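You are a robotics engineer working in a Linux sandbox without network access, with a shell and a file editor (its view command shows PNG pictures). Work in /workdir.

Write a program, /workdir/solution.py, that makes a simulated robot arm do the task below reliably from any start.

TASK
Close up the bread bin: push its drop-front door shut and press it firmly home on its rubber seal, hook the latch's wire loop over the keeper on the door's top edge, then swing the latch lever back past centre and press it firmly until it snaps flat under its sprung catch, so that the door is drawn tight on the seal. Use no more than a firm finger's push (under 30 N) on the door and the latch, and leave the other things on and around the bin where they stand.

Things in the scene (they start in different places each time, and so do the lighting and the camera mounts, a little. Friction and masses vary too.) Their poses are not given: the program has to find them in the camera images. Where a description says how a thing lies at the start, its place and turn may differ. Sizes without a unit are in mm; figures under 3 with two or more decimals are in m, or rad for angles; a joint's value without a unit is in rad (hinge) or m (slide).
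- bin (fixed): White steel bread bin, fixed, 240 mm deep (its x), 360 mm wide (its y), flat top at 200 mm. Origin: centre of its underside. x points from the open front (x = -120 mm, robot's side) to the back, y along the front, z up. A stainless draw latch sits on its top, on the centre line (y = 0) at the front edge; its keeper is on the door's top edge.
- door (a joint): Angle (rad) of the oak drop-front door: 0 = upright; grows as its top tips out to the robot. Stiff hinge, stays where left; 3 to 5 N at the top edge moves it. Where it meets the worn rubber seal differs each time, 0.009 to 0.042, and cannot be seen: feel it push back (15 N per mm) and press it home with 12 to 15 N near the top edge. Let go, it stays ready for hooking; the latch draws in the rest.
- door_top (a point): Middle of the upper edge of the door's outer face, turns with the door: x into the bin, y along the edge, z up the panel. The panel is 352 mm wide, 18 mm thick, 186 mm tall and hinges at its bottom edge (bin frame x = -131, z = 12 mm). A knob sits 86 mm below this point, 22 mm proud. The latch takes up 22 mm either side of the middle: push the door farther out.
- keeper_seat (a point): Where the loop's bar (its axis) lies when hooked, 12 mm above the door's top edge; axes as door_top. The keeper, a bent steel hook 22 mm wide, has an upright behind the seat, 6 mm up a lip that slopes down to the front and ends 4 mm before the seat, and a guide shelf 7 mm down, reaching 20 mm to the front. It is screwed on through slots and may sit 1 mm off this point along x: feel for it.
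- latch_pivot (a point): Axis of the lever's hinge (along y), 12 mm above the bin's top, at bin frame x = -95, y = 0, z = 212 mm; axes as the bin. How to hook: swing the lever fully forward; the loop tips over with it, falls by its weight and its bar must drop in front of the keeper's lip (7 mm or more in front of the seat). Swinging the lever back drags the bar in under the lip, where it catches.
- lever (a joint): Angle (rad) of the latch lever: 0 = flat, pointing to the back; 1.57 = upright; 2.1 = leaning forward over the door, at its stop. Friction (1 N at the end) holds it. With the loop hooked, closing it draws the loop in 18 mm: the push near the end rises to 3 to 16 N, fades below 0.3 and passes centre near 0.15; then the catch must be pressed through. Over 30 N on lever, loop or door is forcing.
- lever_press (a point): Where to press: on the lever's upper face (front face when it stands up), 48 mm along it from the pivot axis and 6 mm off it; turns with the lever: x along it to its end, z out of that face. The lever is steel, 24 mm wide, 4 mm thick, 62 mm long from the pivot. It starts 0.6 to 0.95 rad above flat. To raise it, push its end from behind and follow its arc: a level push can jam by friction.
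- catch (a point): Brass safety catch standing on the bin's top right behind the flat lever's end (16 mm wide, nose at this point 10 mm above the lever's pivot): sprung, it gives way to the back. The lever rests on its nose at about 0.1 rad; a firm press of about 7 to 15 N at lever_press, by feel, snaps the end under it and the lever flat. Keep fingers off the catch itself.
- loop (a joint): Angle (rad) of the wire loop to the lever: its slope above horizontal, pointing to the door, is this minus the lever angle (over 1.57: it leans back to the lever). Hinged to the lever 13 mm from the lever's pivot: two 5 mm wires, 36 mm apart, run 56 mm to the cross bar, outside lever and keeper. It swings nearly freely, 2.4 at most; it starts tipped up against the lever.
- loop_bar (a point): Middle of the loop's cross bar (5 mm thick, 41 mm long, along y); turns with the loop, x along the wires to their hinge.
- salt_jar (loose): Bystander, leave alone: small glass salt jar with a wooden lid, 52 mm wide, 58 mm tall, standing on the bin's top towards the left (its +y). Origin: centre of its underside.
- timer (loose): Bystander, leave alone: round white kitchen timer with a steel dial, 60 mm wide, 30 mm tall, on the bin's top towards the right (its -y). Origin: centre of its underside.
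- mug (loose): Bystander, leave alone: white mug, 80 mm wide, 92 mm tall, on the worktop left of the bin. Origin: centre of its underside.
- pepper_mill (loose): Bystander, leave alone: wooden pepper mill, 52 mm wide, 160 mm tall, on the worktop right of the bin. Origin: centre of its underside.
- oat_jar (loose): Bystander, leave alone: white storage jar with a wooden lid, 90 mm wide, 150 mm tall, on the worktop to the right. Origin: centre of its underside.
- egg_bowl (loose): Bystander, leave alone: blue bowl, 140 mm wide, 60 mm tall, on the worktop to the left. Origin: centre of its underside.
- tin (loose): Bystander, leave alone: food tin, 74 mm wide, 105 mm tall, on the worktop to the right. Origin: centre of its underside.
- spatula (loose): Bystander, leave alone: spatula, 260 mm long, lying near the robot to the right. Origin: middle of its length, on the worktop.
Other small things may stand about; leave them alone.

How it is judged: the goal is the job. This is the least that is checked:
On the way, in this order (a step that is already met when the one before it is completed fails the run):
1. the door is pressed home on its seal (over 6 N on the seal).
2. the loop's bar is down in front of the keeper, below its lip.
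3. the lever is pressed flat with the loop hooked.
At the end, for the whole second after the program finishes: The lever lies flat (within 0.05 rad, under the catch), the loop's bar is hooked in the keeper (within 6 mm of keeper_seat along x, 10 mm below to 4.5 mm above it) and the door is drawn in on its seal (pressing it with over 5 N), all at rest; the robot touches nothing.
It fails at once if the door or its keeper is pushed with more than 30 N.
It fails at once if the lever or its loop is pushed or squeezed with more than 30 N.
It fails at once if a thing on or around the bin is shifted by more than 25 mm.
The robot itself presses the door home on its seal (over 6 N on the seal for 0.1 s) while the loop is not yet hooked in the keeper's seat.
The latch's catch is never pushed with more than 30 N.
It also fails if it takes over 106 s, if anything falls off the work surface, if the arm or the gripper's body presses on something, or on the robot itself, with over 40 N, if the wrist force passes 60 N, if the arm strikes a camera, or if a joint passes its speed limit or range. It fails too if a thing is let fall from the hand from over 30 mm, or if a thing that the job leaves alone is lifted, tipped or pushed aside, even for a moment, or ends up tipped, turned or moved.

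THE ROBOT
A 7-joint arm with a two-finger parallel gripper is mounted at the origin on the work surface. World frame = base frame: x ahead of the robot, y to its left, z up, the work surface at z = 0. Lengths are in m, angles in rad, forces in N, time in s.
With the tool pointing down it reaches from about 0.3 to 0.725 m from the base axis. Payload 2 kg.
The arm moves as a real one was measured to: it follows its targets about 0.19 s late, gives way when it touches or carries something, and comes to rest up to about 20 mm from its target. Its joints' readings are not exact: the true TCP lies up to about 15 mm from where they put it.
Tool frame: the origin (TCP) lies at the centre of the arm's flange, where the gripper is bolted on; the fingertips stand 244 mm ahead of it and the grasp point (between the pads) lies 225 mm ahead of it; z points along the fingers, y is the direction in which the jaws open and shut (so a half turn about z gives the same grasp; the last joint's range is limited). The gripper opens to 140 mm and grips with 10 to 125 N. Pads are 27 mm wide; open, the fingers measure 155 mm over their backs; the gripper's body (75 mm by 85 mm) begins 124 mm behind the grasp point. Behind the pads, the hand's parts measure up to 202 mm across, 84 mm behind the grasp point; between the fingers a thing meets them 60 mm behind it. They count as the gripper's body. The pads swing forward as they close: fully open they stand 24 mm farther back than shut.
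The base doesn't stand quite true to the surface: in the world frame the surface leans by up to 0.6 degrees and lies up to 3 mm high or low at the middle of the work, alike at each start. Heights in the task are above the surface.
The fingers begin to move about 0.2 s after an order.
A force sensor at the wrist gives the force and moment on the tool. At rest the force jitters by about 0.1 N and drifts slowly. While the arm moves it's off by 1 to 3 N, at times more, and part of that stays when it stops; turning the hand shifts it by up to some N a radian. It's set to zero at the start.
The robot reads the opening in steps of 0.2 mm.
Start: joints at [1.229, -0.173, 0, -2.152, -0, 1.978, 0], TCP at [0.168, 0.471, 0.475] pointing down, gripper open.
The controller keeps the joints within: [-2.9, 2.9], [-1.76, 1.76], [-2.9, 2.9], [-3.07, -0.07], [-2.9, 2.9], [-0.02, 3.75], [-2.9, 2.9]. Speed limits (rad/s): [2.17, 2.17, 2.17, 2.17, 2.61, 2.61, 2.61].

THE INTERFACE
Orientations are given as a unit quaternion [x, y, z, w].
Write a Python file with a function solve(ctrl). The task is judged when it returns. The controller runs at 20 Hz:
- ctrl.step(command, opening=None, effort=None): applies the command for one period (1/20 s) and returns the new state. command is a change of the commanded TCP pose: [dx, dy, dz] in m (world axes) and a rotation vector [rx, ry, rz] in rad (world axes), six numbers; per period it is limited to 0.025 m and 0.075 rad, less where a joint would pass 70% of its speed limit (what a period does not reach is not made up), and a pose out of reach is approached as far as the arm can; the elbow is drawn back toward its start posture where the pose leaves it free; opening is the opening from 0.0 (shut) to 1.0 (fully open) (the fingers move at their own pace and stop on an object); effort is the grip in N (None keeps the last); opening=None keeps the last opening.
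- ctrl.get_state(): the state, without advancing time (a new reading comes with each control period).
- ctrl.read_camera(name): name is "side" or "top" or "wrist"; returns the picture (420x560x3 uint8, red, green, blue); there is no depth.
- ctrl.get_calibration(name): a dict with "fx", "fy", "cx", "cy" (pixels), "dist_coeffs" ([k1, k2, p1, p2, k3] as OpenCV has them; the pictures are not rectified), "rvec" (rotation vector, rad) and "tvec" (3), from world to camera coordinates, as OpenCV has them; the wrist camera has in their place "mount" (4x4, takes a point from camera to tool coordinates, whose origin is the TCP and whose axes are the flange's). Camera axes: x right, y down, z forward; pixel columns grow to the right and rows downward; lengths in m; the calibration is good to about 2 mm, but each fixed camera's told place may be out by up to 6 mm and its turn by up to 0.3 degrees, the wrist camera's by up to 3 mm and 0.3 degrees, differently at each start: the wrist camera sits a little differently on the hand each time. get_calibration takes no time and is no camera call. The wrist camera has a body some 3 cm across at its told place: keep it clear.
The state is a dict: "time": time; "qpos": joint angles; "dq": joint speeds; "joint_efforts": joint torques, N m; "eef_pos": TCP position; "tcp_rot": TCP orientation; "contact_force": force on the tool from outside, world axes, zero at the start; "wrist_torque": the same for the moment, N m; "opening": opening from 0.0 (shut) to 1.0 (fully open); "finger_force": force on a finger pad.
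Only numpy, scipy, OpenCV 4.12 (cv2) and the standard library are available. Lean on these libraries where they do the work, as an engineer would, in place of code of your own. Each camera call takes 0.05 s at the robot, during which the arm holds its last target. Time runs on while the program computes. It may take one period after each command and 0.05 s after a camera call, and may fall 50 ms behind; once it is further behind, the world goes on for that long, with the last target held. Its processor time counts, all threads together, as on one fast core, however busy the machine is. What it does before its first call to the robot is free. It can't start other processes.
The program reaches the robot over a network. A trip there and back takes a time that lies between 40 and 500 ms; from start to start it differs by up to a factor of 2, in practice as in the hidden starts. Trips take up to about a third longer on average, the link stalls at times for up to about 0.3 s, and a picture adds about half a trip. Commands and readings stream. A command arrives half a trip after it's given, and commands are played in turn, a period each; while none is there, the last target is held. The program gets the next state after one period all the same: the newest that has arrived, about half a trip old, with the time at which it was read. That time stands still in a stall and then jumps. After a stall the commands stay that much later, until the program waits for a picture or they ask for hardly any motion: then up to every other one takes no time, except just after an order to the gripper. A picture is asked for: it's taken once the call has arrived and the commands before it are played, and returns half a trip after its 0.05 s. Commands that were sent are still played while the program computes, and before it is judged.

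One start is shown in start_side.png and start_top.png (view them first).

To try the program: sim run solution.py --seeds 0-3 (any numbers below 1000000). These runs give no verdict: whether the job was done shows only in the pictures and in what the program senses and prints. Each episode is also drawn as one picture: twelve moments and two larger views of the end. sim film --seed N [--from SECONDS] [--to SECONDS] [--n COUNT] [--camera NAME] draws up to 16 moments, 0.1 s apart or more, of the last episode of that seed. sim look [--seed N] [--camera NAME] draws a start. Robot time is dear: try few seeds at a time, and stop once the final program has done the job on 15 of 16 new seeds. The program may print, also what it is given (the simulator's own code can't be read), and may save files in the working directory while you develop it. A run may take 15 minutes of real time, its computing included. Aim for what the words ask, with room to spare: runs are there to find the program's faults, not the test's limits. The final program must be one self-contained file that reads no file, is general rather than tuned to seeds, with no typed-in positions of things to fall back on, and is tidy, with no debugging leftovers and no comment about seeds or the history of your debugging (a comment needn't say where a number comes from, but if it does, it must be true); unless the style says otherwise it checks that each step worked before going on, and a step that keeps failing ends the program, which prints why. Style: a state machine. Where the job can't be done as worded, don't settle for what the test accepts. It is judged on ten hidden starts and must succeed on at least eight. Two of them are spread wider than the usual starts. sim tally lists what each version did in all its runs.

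View /workdir/start_side.png

View /workdir/start_top.png

```bash
cd /workdir; ls -la; sim --help; sim run --help; sim look --help; sim film --help; nproc; python3 -V; pip list 2>/dev/null
```

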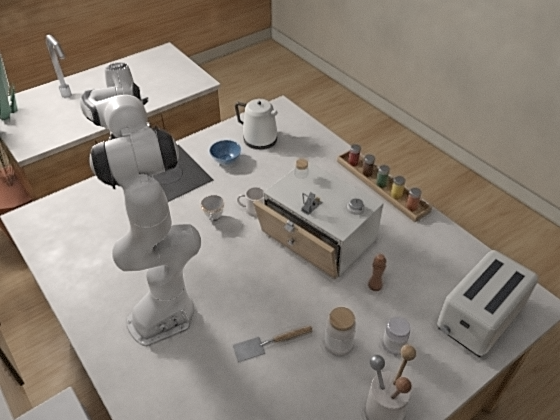

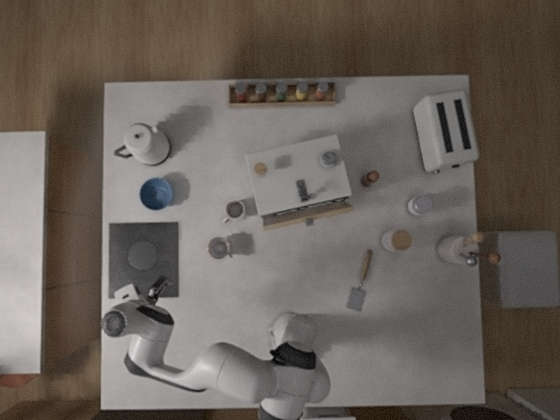

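```text
total 656
drwxr-xr-x  3 agent agent   4096 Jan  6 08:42 .
drwxr-xr-x 23 root  root    4096 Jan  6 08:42 ..
drwxr-xr-x  2 agent agent   4096 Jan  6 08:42 pics
-rw-r--r--  1 agent agent 334150 Jan  1  1970 start_side.png
-rw-r--r--  1 agent agent 323287 Jan  1  1970 start_top.png
usage: sim [-h] {run,look,film,tally} ...

positional arguments:
  {run,look,film,tally}

options:
  -h, --help            show this help message and exit
usage: sim run [-h] [--seeds SEEDS] [--film] program

positional arguments:
  program

options:
  -h, --help     show this help message and exit
  --seeds SEEDS
  --film
usage: sim look [-h] [--seed SEED] [--camera CAMERA]

options:
  -h, --help       show this help message and exit
  --seed SEED
  --camera CAMERA
usage: sim film [-h] [--seed SEED] [--from START] [--to STOP] [--n N]
                [--camera CAMERA]

options:
  -h, --help       show this help message and exit
  --seed SEED
  --from START
  --to STOP
  --n N
  --camera CAMERA
4
Python 3.13.15
```

```bash
cd /workdir; for s in 0 1 2 3 4 5; do sim look --seed $s --camera top; done; sim look --seed 0 --camera wrist; sim look --seed 0; ls pics; sim tally; python3 -c "import cv2,scipy,numpy;print(cv2.__version__,scipy.__version__,numpy.__version__)"; python3 -c "import matplotlib"
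```

```text
picture: /workdir/pics/look_1.png
picture: /workdir/pics/look_2.png
picture: /workdir/pics/look_3.png
picture: /workdir/pics/look_4.png
picture: /workdir/pics/look_5.png
picture: /workdir/pics/look_6.png
picture: /workdir/pics/look_7.png
picture: /workdir/pics/look_8.png
look_1.png
look_2.png
look_3.png
look_4.png
look_5.png
look_6.png
look_7.png
look_8.png
no runs yet
4.12.0 1.16.1 2.3.5
Traceback (most recent call last):
  File "<string>", line 1, in <module>
    import matplotlib
ModuleNotFoundError: No module named 'matplotlib'
```

```bash
cd /workdir; python3 -c "
import cv2,numpy as np
ims=[cv2.imread(f'pics/look_{i}.png') for i in range(1,9)]
print([i.shape for i in ims])
cv2.imwrite('pics/m.png',np.vstack([np.hstack(ims[:3]),np.hstack(ims[3:6])]))
"
```

View /workdir/pics/m.png

View /workdir/pics/look_7.png

View /workdir/pics/look_8.png

```text
[(420, 560, 3), (420, 560, 3), (420, 560, 3), (420, 560, 3), (420, 560, 3), (420, 560, 3), (420, 560, 3), (420, 560, 3)]
```

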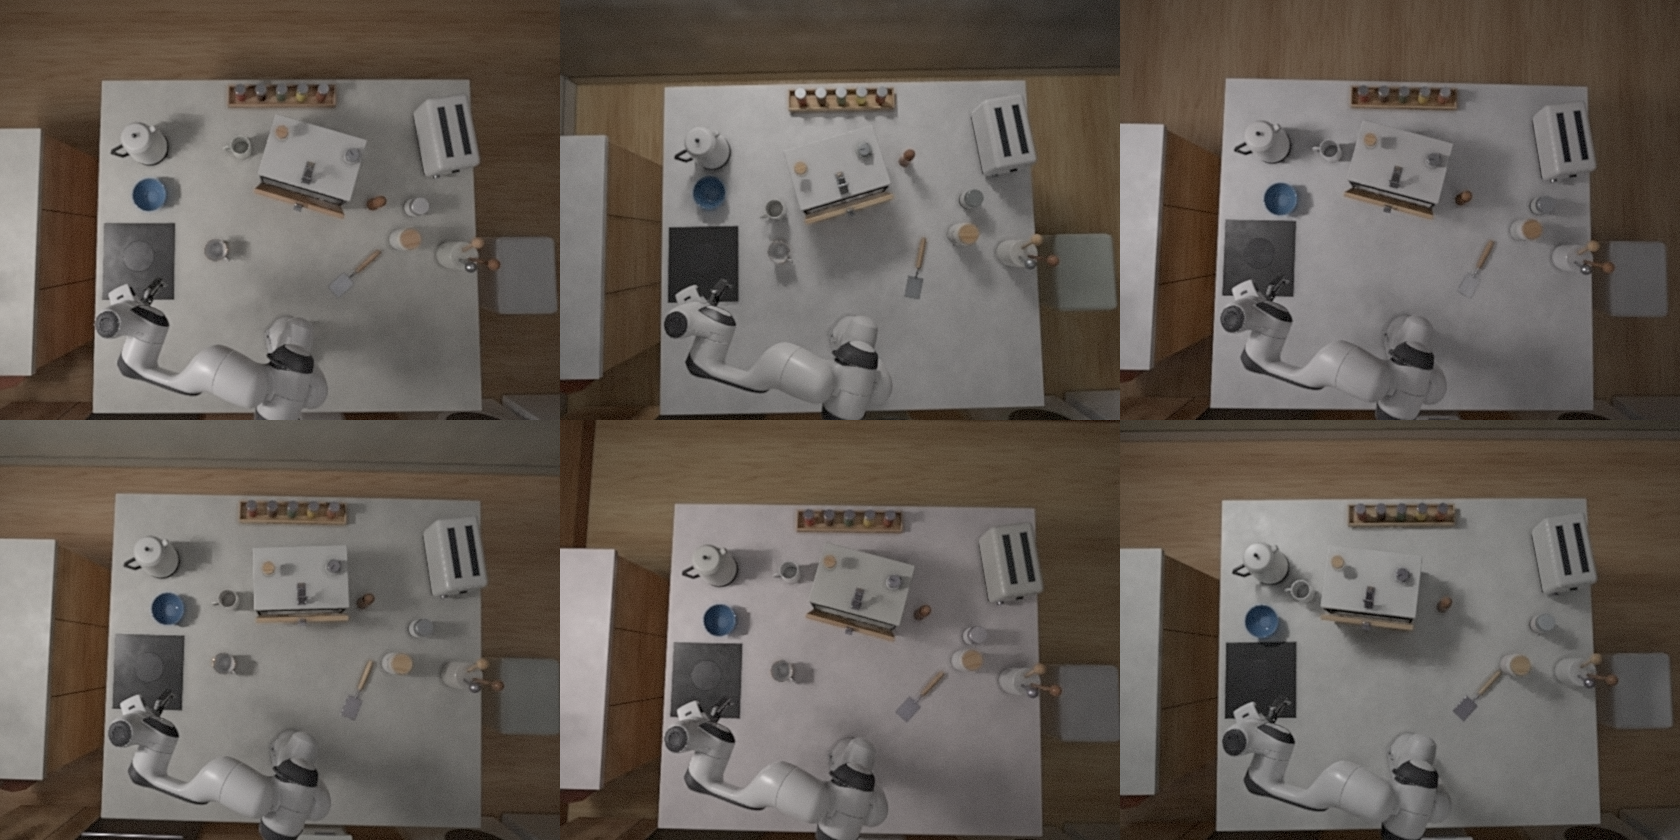

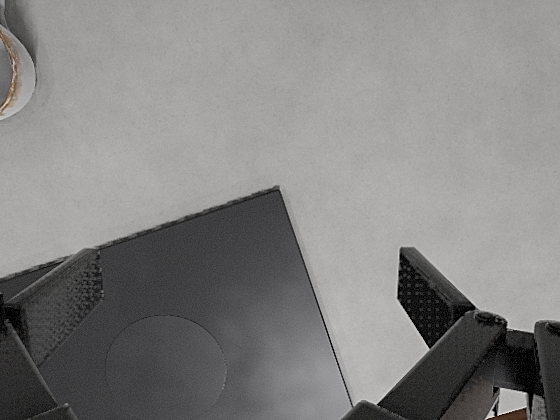

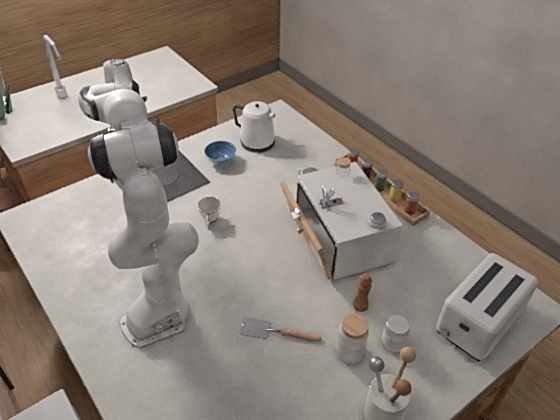

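```bash
cd /workdir; mkdir -p d; cat > ex1.py <<'E'
import numpy as np, cv2, pickle, time
from scipy.spatial.transform import Rotation as R
def solve(ctrl):
    out={'cal':{n:ctrl.get_calibration(n) for n in('side','top','wrist')},'log':[],'shots':[]}
    print(out['cal']); s=ctrl.get_state(); print(s)
    out['top']=ctrl.read_camera('top'); out['side']=ctrl.read_camera('side')
    P=[np.array(s['eef_pos']),R.from_quat(s['tcp_rot'])]
    def step(d,op=None):
        s=ctrl.step(d,op); P[0]=P[0]+d[:3]; P[1]=R.from_rotvec(d[3:])*P[1]
        out['log'].append((P[0].copy(),P[1].as_quat(),s)); return s
    def move(p,r,T,op=None):
        n=int(T*20); dp=np.array(p)-P[0]; dr=(r*P[1].inv()).as_rotvec()
        u=np.linspace(0,1,n+1); u=u**3*(10-15*u+6*u*u)
        for k in np.diff(u): step(np.r_[dp*k,dr*k],op)
    def wait(T):
        for _ in range(int(T*20)): s=step(np.zeros(6))
        return s
    def shot():
        s=wait(1.5); im=ctrl.read_camera('wrist'); out['shots'].append((im,s,ctrl.read_camera('top'),ctrl.read_camera('side')))
        print(s['time'],np.round(P[0],4),np.round(s['eef_pos']-P[0],4),np.round((R.from_quat(s['tcp_rot'])*P[1].inv()).as_rotvec(),4),np.round(s['contact_force'],2),np.round(s['qpos'],2))
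    print(P[1].as_matrix())
    D=lambda yaw,t=0: R.from_euler('z',yaw)*R.from_euler('y',t)*R.from_euler('x',np.pi)
    move([0.25,0.42,0.58],P[1],1.5,0.0)
    move([0.48,0.0,0.60],D(0),4); shot()
    move([0.48,0.0,0.53],D(-0.3),2); shot()
    move([0.52,-0.03,0.53],D(-0.3),2); shot()
    move([0.42,0.0,0.50],D(-0.3,-0.5),2); shot()
    move([0.52,-0.03,0.53],D(1.27),3); shot()
    pickle.dump(out,open('d/ex1.pkl','wb'))
E
sim run ex1.py --seeds 0
```

```text
seed 0: ran (28.33 s)
  peaks (forces smoothed over 0.04 s; joint_speed as a share of its limit): {'wrist_N': 1.02, 'joint_speed': 0.41}
  printed:
    {'side': {'fx': 545.9418446134154, 'fy': 545.9418446134154, 'cx': 277.72994279052017, 'cy': 207.21092234941395, 'dist_coeffs': array([0.05582437, 0.        , 0.        , 0.        , 0.        ]), 'rvec': array([ 2.24638691, -0.74522808,  0.33242779]), 'tvec': array([-0.36101685,  0.34622651,  1.82413861])}, 'top': {'fx': 391.73668297260457, 'fy': 391.73668297260457, 'cx': 277.74058904238547, 'cy': 214.66947676087506, 'dist_coeffs': array([-0.01262352,  0.        ,  0.        ,  0.        ,  0.        ]), 'rvec': array([ 2.17869093, -2.19428331,  0.08940073]), 'tvec': array([0.042318  , 0.49364354, 1.62148277])}, 'wrist': {'fx': 442.63894701400926, 'fy': 442.63894701400926, 'cx': 278.32393700027654, 'cy': 210.8944347064948, 'dist_coeffs': array([0.0398922, 0.       , 0.       , 0.       , 0.       ]), 'mount': array([[ 7.19731612e-04,  9.75160859e-01,  2.21496685e-01,
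            -7.42579622e-02],
           [-9.99999154e-01,  9.41768018e-04, -8.96827445e-04,
            -1.46040330e-02],
           [-1.08314952e-03, -2.21495852e-01,  9.75160712e-01,
             1.99173711e-02],
           [ 0.00000000e+00,  0.00000000e+00,  0.00000000e+00,
             1.00000000e+00]])}}
    {'time': 0.0, 'qpos': array([ 1.22899265e+00, -1.70554550e-01,  1.45830454e-05, -2.15257667e+00,
           -4.56170323e-07,  1.97839781e+00,  1.44039523e-05]), 'dq': array([-0.00355887, -0.00159508, -0.00280865,  0.00025009,  0.00192942,
            0.00553937,  0.00060844]), 'joint_efforts': array([  0.16157163, -26.1641101 ,   0.02971211,  24.21319853,
             0.6560293 ,   2.63825344,  -0.02788597]), 'eef_pos': array([0.1676685 , 0.47130907, 0.47325803]), 'tcp_rot': array([ 0.81706256,  0.57654617, -0.0014798 ,  0.001046  ]), 'contact_force': array([0., 0., 0.]), 'wrist_torque': array([-0.00152784, -0.00098826, -0.00229811]), 'finger_force': 0.0, 'opening': 0.9999428571428571}
    [[ 3.35184645e-01  9.42151678e-01 -1.21204417e-03]
     [ 9.42145487e-01 -3.35186836e-01 -3.41563216e-03]
     [-3.62430482e-03  2.94550836e-06 -9.99993432e-01]]
    7.5083 [ 0.48 -0.    0.6 ] [-0.0038 -0.0003 -0.0048] [-0.0066 -0.0092  0.0055] [ 1.94 -1.67 -0.34] [ 0.21 -0.27 -0.18 -1.94 -0.06  1.68  0.04]
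    11.8917 [0.48 0.   0.53] [ 0.0001 -0.0012  0.0008] [-0.0084  0.0116  0.0232] [ 2.27 -2.89 -0.08] [ 0.06 -0.25 -0.06 -2.09 -0.02  1.82  0.29]
    16.2833 [ 0.52 -0.03  0.53] [-0.0056  0.0014 -0.0038] [-0.014   0.0041 -0.0152] [ 1.72 -2.69 -0.3 ] [-0.   -0.15 -0.05 -1.99 -0.02  1.84  0.27]
    20.6667 [ 0.42 -0.    0.5 ] [ 0.0054 -0.0008 -0.0017] [0.0165 0.0239 0.0208] [ 2.14 -2.51  1.12] [-0.05 -0.51  0.05 -2.53 -0.15  2.48  0.37]
    26.0583 [ 0.52 -0.03  0.53] [-0.004   0.0016 -0.0052] [ 0.0003 -0.013  -0.0163] [-0.36  0.13  0.62] [ 0.09 -0.15 -0.13 -2.   -0.02  1.86 -1.29]
seed 0 drawn, picture: /workdir/pics/film_1_0.png
1 run
```

```bash
cd /workdir; python3 -c "
import cv2,numpy as np,pickle
o=pickle.load(open('d/ex1.pkl','rb'))
ims=[s[0][...,::-1] for s in o['shots']]+[o['shots'][2][3][...,::-1]]
cv2.imwrite('pics/m.png',np.vstack([np.hstack(ims[:3]),np.hstack(ims[3:6])]))
cv2.imwrite('pics/m2.png',cv2.resize(ims[1],None,fx=3,fy=3,interpolation=cv2.INTER_CUBIC))
"
```

View /workdir/pics/m.png

View /workdir/pics/m2.png

View /workdir/pics/film_1_0.png

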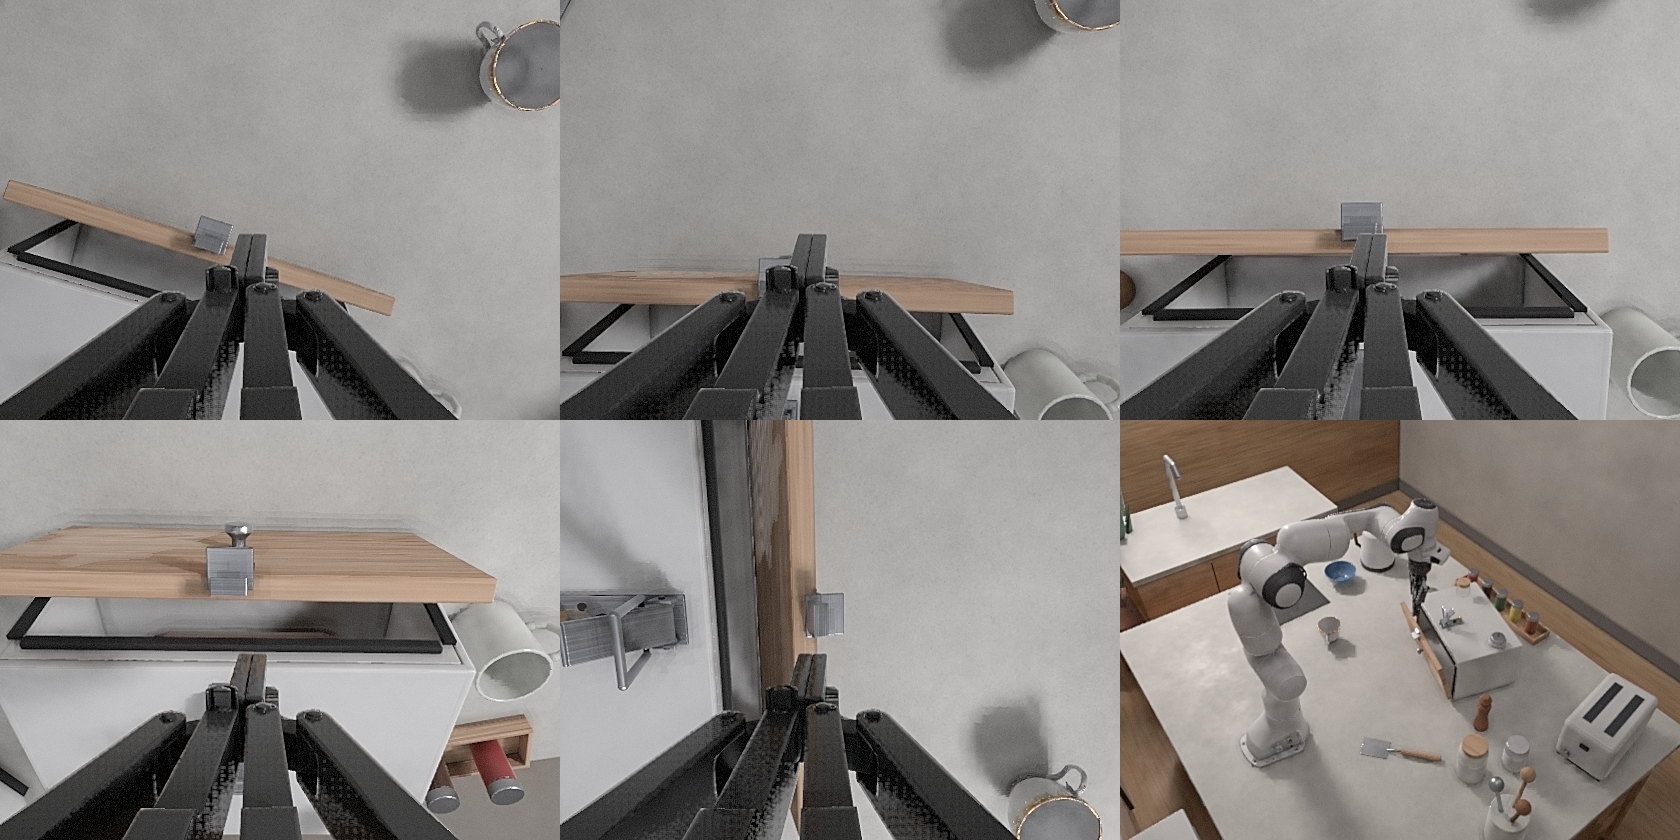

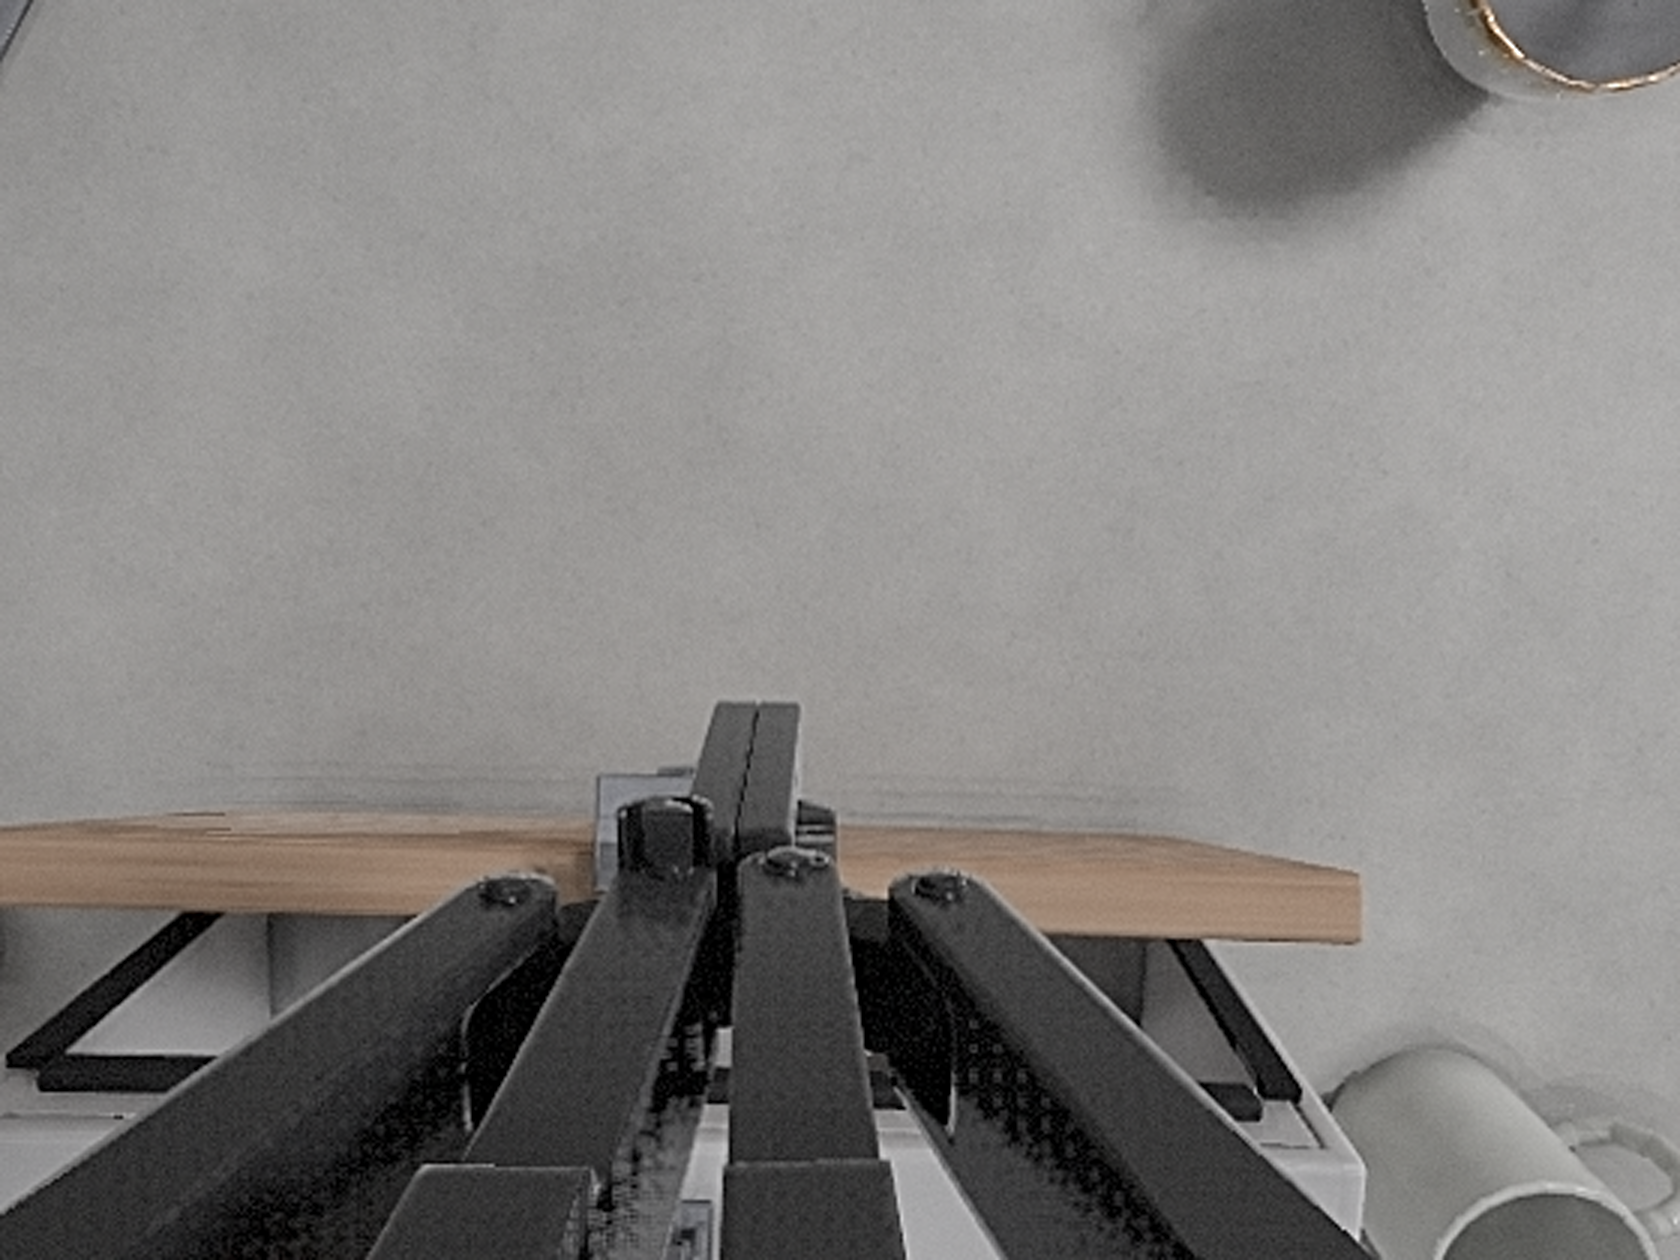

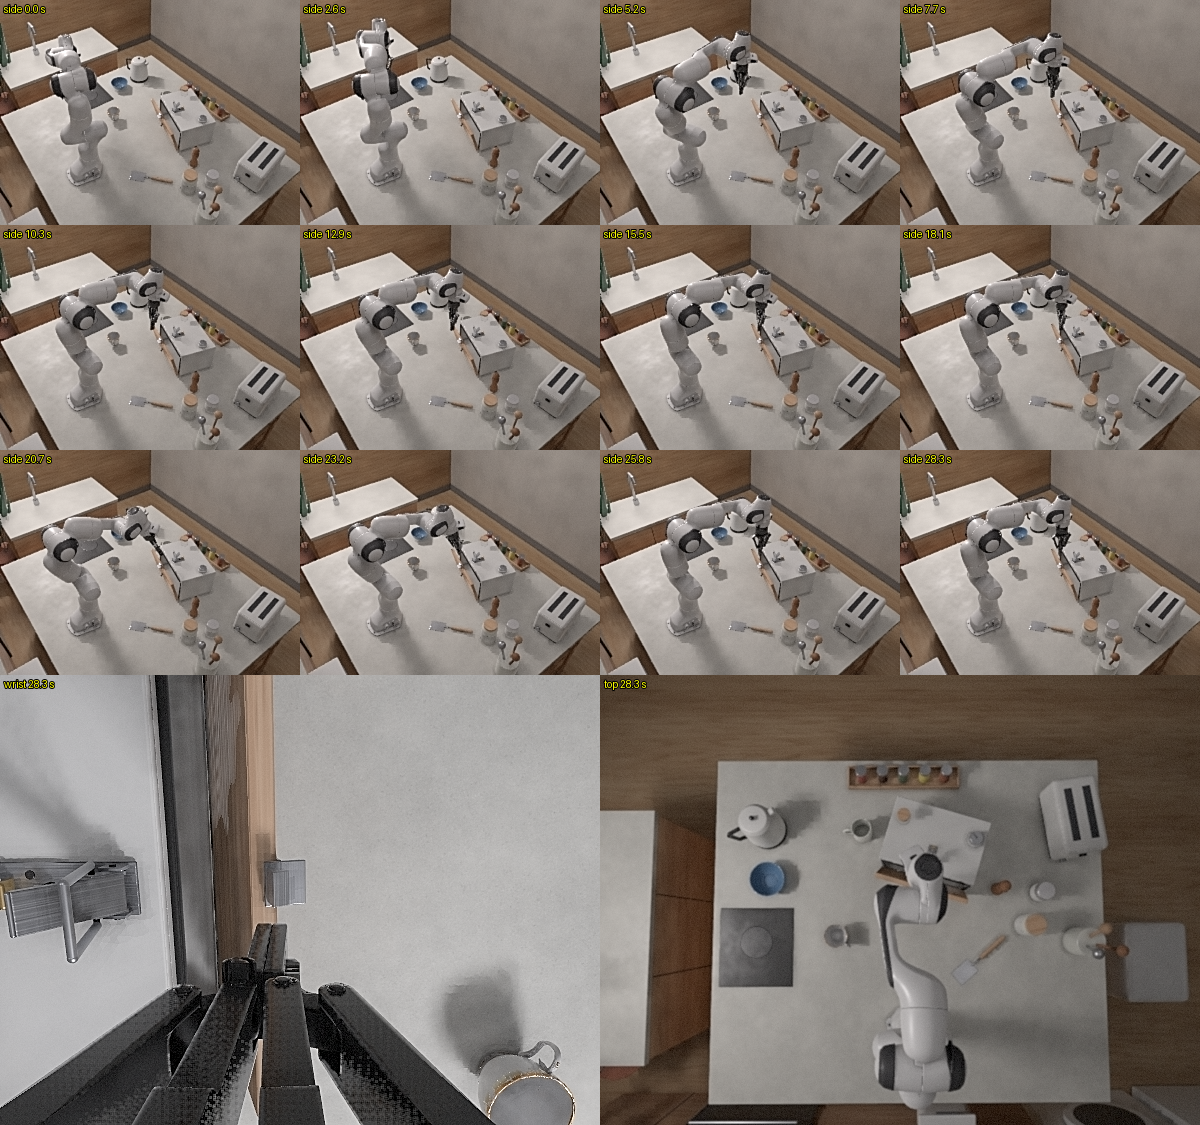

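```bash
cd /workdir; cat > plot.py <<'E'
import numpy as np, cv2
COL=[(0,0,220),(0,150,0),(220,0,0),(0,0,0),(200,0,200),(0,160,200),(160,160,0)]
def plot(panels,fn,W=1600,H=260,xr=None,marks=()):
    out=[]
    for title,t,ys in panels:
        t=np.asarray(t); ys=np.asarray(ys,float).reshape(len(t),-1)
        if xr: m=(t>=xr[0])&(t<=xr[1]); t=t[m]; ys=ys[m]
        im=np.full((H,W,3),255,np.uint8); lo,hi=np.nanmin(ys),np.nanmax(ys); hi+=1e-9
        X=lambda x:(60+(x-t[0])/(t[-1]-t[0])*(W-70)); Y=lambda y:(H-20-(y-lo)/(hi-lo)*(H-40))
        def ticks(a,b,n):
            s=10**np.floor(np.log10((b-a)/n)); s*= [k for k in(1,2,5,10) if (b-a)/(s*k)<=n][0]; return np.arange(np.ceil(a/s)*s,b,s)
        for v in ticks(lo,hi,9): cv2.line(im,(60,int(Y(v))),(W,int(Y(v))),(220,)*3); cv2.putText(im,'%g'%round(v,4),(2,int(Y(v))+4),0,.4,(0,0,0))
        for v in ticks(t[0],t[-1],35): cv2.line(im,(int(X(v)),0),(int(X(v)),H-15),(220,)*3); cv2.putText(im,'%g'%round(v,3),(int(X(v))-8,H-3),0,.4,(0,0,0))
        for tm,nm in marks:
            if t[0]<=tm<=t[-1]: cv2.line(im,(int(X(tm)),0),(int(X(tm)),H),(120,)*3); cv2.putText(im,nm[:12],(int(X(tm))+2,30),0,.35,(90,90,90))
        for i in range(ys.shape[1]): cv2.polylines(im,[np.c_[X(t),Y(ys[:,i])].round().astype(np.int32)],False,COL[i%7],1,cv2.LINE_AA)
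        cv2.putText(im,title,(70,14),0,.5,(0,0,0)); out.append(im)
    cv2.imwrite(fn,np.vstack(out))
E
python3 -c "
import pickle,numpy as np
from plot import plot
from scipy.spatial.transform import Rotation as R
o=pickle.load(open('d/ex1.pkl','rb')); L=o['log']
t=np.array([l[2]['time'] for l in L]); i=np.arange(len(t))*.05
c=np.array([l[0]+R.from_quat(l[1]).apply([0,0,.244]) for l in L]); m=np.array([l[2]['eef_pos']+R.from_quat(l[2]['tcp_rot']).apply([0,0,.244]) for l in L])
plot([('tip x',i,np.c_[c[:,0],m[:,0]]*1e3),('tip z',i,np.c_[c[:,2],m[:,2]]*1e3),('err',i,np.clip((m-c)*1e3,-30,30)),('F',i,[l[2]['contact_force'] for l in L]),('T',i,[l[2]['wrist_torque'] for l in L]),('t-i',i,t-i)],'pics/m.png',H=220)
cv=__import__('cv2'); cv.imwrite('pics/m2.png',cv.resize(o['shots'][4][0][100:330,:330,::-1],None,fx=5,fy=5,interpolation=cv.INTER_CUBIC))
"
```

View /workdir/pics/m.png

View /workdir/pics/m2.png

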